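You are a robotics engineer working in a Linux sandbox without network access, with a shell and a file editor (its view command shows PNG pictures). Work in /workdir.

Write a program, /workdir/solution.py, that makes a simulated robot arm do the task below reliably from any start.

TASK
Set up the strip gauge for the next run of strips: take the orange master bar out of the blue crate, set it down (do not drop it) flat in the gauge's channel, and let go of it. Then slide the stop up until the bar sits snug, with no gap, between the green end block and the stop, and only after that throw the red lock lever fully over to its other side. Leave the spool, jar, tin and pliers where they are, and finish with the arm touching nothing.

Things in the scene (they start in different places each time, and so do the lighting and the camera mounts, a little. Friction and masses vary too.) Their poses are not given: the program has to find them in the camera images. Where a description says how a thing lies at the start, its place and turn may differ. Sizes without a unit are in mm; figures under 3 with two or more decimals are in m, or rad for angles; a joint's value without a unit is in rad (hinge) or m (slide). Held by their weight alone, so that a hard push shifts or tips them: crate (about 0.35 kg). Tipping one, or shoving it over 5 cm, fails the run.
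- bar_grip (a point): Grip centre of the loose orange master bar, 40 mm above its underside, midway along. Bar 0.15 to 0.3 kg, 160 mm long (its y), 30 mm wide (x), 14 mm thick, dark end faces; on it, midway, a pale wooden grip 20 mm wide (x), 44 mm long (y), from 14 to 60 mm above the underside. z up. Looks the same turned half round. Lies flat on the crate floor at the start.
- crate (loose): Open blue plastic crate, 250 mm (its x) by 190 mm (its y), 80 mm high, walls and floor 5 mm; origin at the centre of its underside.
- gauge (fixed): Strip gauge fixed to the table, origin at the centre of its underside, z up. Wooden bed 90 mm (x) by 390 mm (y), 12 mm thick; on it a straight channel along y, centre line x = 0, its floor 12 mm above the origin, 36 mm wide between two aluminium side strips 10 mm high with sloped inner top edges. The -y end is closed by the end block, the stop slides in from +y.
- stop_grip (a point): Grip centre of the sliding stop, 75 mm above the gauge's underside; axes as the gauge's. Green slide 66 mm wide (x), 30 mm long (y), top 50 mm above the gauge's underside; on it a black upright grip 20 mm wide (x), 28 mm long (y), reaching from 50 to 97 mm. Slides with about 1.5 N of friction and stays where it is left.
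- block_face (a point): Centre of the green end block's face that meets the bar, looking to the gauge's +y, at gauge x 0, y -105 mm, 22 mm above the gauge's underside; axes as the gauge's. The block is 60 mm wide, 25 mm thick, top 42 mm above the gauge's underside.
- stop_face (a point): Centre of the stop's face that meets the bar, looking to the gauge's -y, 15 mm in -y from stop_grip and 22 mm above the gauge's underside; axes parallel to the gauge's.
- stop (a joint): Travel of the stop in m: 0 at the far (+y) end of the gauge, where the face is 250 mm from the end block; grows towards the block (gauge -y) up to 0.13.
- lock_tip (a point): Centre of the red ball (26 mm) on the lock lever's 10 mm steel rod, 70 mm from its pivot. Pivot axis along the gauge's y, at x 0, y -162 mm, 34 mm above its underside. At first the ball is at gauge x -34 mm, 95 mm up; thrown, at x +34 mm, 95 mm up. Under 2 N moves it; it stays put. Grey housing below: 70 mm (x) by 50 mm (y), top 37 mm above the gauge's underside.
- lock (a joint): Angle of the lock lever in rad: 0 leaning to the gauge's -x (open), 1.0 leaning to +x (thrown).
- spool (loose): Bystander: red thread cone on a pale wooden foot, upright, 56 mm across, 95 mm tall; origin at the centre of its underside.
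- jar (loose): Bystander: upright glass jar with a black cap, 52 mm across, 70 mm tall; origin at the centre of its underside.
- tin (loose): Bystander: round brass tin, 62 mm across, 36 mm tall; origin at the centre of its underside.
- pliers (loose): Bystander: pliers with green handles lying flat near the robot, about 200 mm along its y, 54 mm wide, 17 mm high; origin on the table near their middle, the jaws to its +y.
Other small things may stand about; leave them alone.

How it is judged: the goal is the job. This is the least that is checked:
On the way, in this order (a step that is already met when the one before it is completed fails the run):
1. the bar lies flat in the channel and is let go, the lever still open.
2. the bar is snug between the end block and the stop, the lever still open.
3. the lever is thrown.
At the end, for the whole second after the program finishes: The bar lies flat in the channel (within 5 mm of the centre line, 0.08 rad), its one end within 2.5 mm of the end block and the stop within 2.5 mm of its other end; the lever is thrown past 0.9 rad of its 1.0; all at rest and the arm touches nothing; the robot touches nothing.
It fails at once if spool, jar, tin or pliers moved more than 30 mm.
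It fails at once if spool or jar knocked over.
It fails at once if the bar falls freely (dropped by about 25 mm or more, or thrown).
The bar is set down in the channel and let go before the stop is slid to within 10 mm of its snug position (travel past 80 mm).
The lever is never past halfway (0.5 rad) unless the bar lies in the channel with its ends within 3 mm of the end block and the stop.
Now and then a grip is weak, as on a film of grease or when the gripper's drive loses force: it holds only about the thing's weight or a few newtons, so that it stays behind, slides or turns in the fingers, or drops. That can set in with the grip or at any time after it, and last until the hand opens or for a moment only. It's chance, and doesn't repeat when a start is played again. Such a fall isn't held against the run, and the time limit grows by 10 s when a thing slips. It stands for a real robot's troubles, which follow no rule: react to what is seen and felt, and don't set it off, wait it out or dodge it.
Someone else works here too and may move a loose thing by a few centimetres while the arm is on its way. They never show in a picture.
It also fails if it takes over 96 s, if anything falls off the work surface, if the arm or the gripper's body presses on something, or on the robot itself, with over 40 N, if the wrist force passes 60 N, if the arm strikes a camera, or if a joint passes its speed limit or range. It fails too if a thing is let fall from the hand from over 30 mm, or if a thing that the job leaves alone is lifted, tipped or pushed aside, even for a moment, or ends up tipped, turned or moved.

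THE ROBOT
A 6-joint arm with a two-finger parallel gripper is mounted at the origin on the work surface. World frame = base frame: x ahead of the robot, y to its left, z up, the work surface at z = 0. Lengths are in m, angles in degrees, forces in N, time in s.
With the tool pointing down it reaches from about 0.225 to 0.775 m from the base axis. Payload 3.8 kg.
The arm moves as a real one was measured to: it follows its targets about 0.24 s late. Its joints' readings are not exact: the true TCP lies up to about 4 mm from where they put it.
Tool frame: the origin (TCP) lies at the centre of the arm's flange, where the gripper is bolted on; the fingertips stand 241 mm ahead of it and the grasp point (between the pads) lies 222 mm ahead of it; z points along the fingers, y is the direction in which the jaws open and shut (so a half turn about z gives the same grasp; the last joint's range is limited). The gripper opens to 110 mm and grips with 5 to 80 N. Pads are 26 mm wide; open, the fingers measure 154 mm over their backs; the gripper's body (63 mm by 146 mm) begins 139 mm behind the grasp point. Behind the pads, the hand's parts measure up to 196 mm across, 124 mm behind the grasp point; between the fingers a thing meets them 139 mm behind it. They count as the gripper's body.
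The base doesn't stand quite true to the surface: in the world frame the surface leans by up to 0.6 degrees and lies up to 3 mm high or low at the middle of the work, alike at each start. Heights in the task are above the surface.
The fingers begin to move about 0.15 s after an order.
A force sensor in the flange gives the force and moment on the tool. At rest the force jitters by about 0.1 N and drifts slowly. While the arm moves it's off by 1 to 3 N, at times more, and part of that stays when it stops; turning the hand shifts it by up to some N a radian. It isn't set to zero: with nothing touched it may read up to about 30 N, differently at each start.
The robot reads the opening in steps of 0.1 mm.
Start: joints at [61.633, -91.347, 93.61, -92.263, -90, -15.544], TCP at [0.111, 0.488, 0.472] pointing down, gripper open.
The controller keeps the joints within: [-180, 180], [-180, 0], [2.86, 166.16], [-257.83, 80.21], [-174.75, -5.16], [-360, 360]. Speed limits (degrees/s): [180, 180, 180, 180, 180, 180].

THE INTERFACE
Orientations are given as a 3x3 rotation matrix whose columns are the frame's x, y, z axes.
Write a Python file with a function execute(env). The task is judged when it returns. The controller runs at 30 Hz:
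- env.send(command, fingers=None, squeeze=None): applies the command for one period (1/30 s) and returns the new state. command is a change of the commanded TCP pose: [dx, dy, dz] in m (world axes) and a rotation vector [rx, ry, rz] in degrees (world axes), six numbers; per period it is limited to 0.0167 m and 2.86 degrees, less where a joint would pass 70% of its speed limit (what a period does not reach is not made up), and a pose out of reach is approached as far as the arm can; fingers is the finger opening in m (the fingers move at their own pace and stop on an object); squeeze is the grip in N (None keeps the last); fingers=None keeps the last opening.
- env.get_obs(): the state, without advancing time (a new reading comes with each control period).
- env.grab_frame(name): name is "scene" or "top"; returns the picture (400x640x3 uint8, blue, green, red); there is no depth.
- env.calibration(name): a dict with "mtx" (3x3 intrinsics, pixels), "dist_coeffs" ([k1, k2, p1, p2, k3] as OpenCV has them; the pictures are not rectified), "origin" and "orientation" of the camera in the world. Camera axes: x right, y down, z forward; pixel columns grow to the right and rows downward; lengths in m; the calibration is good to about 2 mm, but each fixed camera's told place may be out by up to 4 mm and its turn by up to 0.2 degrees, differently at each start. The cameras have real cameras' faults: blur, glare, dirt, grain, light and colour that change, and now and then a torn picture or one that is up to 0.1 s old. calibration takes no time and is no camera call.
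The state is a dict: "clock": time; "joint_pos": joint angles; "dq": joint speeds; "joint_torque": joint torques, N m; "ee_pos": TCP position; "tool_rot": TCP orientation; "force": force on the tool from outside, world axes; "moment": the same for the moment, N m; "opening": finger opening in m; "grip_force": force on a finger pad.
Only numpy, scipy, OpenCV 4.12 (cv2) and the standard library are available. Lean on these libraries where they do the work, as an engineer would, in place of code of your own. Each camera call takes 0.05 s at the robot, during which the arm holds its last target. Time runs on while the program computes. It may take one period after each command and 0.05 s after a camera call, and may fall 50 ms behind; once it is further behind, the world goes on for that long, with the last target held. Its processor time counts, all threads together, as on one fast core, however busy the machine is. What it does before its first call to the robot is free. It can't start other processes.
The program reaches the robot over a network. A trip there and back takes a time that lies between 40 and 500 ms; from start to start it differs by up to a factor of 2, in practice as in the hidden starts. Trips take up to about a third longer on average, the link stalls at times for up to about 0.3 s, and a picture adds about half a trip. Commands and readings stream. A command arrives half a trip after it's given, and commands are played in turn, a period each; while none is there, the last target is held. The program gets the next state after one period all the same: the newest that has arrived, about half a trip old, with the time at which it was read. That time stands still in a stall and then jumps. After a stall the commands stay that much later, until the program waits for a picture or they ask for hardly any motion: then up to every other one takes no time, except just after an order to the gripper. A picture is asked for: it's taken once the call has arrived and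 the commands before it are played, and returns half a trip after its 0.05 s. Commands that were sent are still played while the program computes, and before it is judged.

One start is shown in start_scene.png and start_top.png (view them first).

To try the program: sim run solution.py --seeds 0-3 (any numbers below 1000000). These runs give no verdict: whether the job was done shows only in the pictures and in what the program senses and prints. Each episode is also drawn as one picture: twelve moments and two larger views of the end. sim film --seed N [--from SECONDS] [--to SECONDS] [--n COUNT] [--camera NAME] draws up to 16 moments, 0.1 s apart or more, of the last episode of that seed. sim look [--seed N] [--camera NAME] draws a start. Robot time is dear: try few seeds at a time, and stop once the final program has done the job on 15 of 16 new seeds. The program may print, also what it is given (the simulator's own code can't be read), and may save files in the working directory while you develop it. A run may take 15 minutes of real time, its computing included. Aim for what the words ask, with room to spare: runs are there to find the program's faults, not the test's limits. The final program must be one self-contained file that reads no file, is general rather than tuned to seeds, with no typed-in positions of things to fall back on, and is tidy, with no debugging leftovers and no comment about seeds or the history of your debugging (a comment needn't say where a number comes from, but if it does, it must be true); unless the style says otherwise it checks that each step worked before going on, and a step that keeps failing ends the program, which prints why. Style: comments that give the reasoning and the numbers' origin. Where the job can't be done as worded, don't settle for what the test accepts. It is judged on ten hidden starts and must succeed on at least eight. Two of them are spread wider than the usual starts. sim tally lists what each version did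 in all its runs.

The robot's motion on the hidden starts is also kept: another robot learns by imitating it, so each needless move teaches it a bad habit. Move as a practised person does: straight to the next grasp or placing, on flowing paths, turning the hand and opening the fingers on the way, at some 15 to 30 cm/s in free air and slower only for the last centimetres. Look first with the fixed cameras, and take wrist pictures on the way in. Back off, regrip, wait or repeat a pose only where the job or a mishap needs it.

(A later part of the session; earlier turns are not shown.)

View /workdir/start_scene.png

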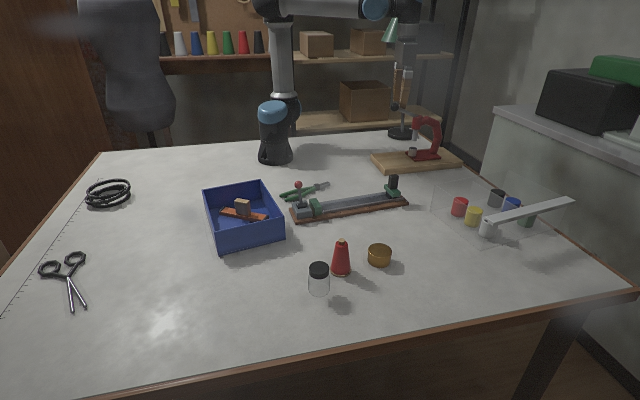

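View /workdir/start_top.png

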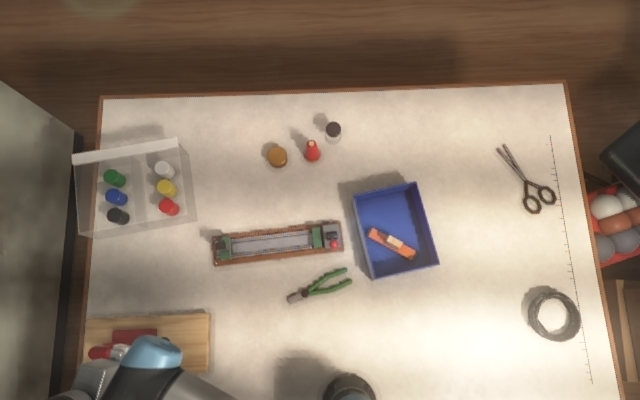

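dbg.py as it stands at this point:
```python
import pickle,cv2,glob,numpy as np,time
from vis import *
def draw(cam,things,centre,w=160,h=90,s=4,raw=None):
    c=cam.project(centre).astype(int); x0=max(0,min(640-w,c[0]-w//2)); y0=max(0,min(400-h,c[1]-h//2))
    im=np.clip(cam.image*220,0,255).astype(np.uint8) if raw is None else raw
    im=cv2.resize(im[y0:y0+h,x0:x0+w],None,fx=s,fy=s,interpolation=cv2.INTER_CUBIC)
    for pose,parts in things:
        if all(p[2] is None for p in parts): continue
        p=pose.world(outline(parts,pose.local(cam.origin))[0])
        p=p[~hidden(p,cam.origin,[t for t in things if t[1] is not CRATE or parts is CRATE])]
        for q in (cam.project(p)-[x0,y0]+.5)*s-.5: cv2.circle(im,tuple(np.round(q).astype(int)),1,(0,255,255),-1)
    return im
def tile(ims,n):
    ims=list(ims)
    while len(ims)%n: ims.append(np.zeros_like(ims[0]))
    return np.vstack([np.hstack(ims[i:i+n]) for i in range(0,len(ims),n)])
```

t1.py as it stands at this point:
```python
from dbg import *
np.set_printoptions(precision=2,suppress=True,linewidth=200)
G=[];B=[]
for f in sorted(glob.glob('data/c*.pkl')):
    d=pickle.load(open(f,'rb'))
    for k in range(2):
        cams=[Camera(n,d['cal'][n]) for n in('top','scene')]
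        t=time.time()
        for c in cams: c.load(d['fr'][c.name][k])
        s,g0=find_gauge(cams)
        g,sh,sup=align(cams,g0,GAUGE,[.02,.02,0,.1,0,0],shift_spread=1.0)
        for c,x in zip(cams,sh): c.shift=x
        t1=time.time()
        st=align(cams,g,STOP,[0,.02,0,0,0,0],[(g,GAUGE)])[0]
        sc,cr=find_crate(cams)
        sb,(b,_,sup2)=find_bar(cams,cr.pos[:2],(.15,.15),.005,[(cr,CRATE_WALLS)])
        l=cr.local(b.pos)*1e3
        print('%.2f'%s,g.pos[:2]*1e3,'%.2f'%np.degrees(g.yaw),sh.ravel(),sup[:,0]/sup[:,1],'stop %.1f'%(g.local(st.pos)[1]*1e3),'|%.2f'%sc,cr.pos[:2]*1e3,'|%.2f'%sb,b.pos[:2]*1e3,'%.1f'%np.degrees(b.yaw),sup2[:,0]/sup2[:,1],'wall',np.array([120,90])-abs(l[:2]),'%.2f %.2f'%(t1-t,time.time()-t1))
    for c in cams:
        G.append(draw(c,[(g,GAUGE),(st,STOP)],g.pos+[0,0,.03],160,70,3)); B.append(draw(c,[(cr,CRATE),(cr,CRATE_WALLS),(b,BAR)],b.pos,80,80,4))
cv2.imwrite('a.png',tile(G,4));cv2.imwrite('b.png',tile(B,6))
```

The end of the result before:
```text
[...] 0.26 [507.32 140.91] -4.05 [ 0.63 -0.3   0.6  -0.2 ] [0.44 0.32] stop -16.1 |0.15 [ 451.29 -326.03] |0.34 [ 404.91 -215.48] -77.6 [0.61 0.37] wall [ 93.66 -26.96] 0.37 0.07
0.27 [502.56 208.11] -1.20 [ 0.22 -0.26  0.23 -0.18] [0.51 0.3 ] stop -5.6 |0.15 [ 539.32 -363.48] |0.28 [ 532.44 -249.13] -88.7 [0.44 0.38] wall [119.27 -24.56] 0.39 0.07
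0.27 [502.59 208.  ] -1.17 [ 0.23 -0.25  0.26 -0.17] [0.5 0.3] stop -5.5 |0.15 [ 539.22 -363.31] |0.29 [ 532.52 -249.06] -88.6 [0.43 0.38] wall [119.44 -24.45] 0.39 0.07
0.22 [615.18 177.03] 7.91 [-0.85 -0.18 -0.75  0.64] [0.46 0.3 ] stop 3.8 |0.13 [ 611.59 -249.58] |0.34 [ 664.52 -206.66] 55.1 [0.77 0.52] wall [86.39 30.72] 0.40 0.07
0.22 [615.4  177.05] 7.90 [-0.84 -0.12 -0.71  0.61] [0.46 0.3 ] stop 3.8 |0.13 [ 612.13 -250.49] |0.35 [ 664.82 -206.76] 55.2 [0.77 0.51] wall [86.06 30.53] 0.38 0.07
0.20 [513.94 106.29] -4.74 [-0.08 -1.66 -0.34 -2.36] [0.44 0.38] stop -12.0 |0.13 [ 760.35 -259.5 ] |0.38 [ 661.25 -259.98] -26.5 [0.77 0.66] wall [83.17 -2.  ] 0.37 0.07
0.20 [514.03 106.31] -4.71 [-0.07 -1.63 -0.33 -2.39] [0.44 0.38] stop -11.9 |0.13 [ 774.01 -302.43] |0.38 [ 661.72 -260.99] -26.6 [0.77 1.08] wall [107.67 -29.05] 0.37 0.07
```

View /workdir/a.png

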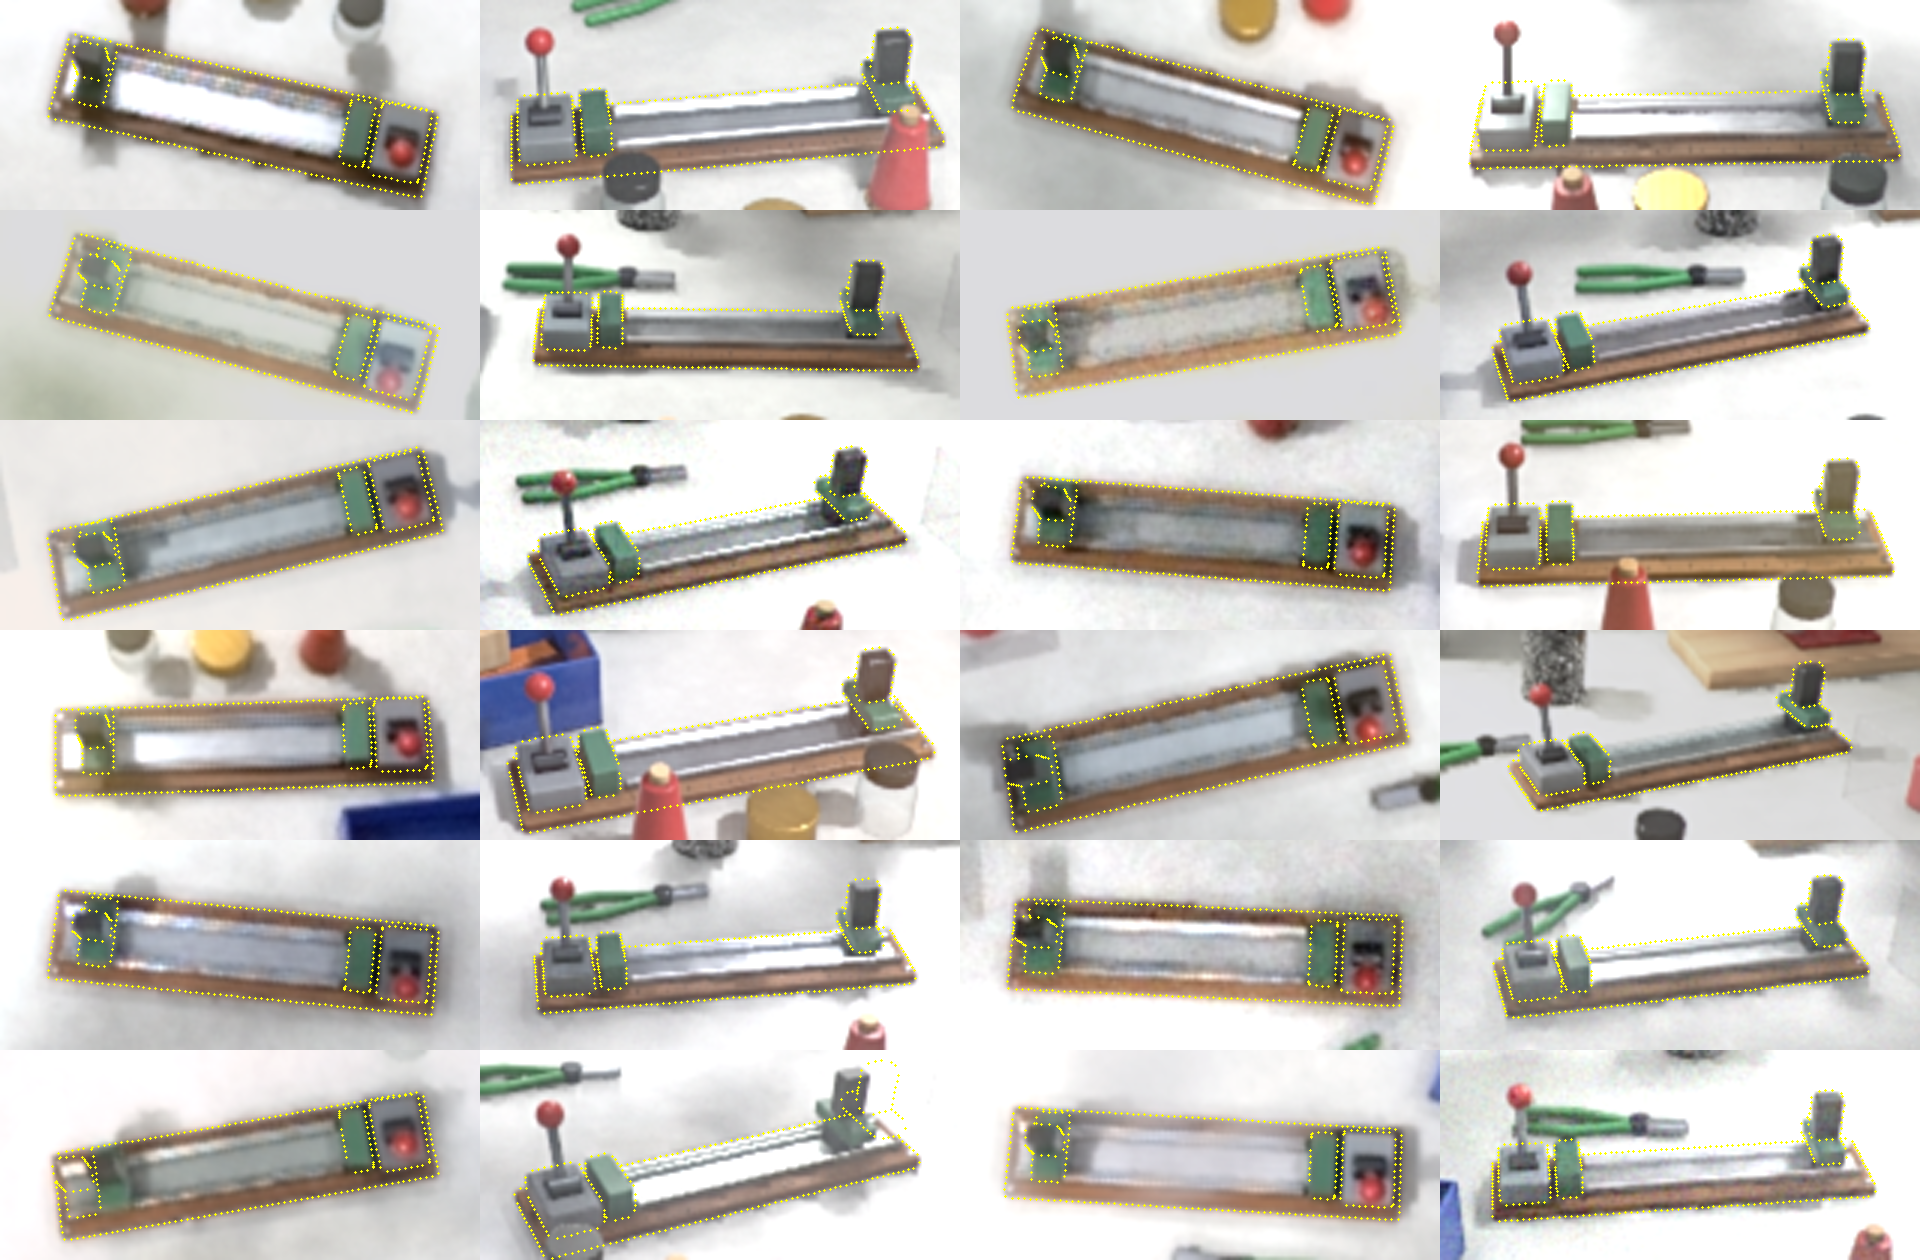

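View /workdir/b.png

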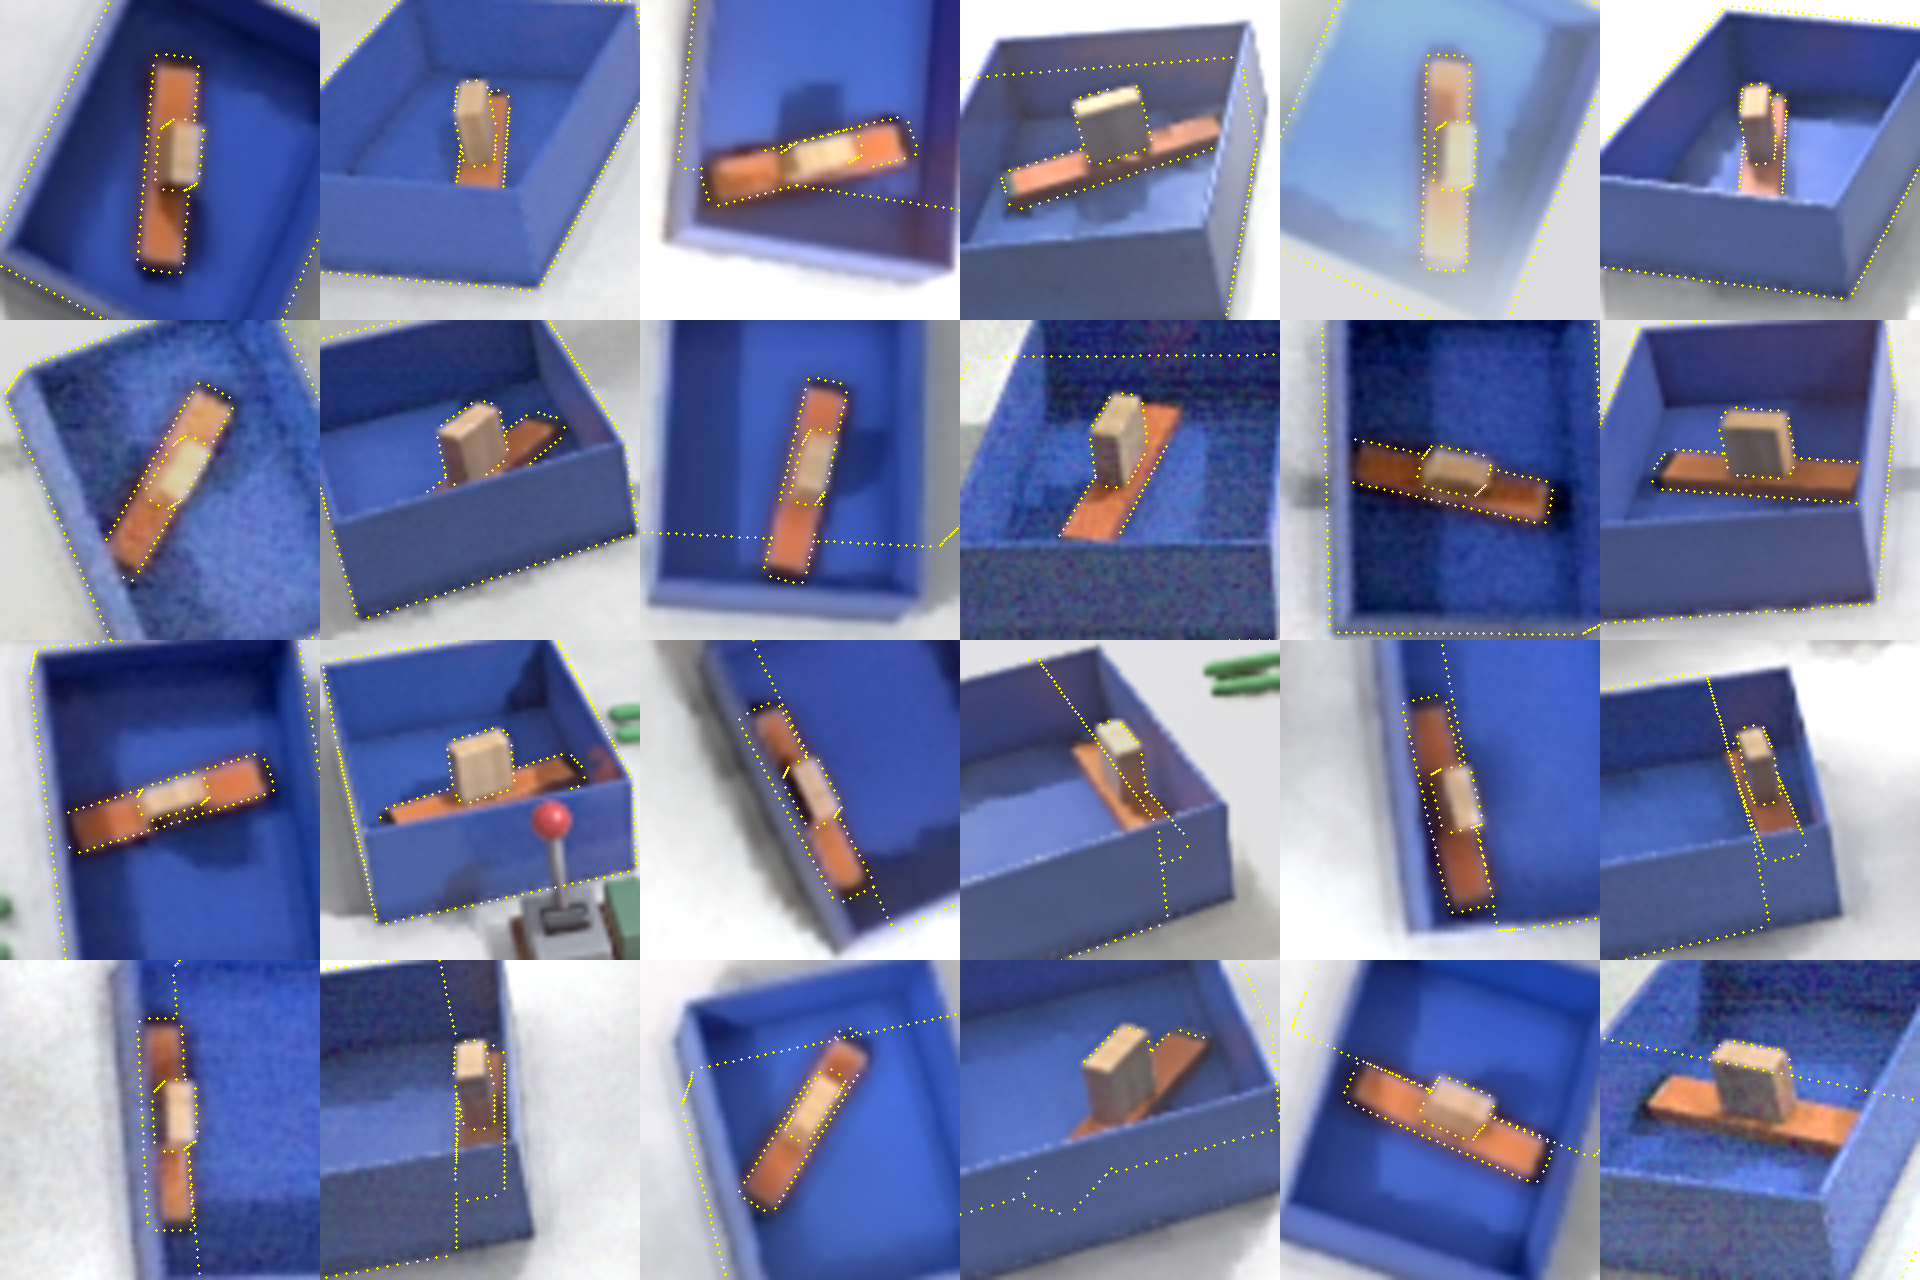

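```bash
cd /workdir; cat > t2.py <<'E'
from dbg import *
V=[]
for f in sorted(glob.glob('data/c*.pkl')):
    d=pickle.load(open(f,'rb'))
    cams=[Camera(n,d['cal'][n]) for n in('top','scene')]
    for c in cams: c.load(d['fr'][c.name][0])
    view, grid = cams[0].plan_view(WORK_CENTRE, WORK_HALF, 0.05, 0.01)
    v=np.clip(cue(view, "blue"), 0, 0.25)
    score, pose = match(v, grid, lambda x, y: patch(x, y, 128, 98, 25), 0.2, np.radians(np.arange(-90, 90, 5)))
    print(score,pose.pos,np.degrees(pose.yaw)); V.append(cv2.resize((v*1000).astype(np.uint8),None,fx=3,fy=3))
cv2.imwrite('a.png',tile(V,3))
E
python3 t2.py
```

View /workdir/a.png

```text
0.14902305603027344 [ 0.48 -0.26  0.05] -20.0
0.17022040486335754 [ 0.6  -0.34  0.05] -90.0
0.17887291312217712 [ 0.46 -0.18  0.05] -20.0
0.1577540636062622 [ 0.47 -0.31  0.05] 14.999999999999998
0.1366996169090271 [ 0.67 -0.18  0.05] 85.0
0.13498416543006897 [ 0.55 -0.23  0.05] -5.0
0.15551435947418213 [ 0.47 -0.13  0.05] 10.0
0.15906323492527008 [ 0.59 -0.23  0.05] 20.0
0.15137942135334015 [ 0.45 -0.31  0.05] 10.0
0.1493532359600067 [ 0.55 -0.35  0.05] 0.0
0.13177767395973206 [ 0.59 -0.22  0.05] -85.0
0.1308286190032959 [ 0.76 -0.28  0.05] 65.0
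```

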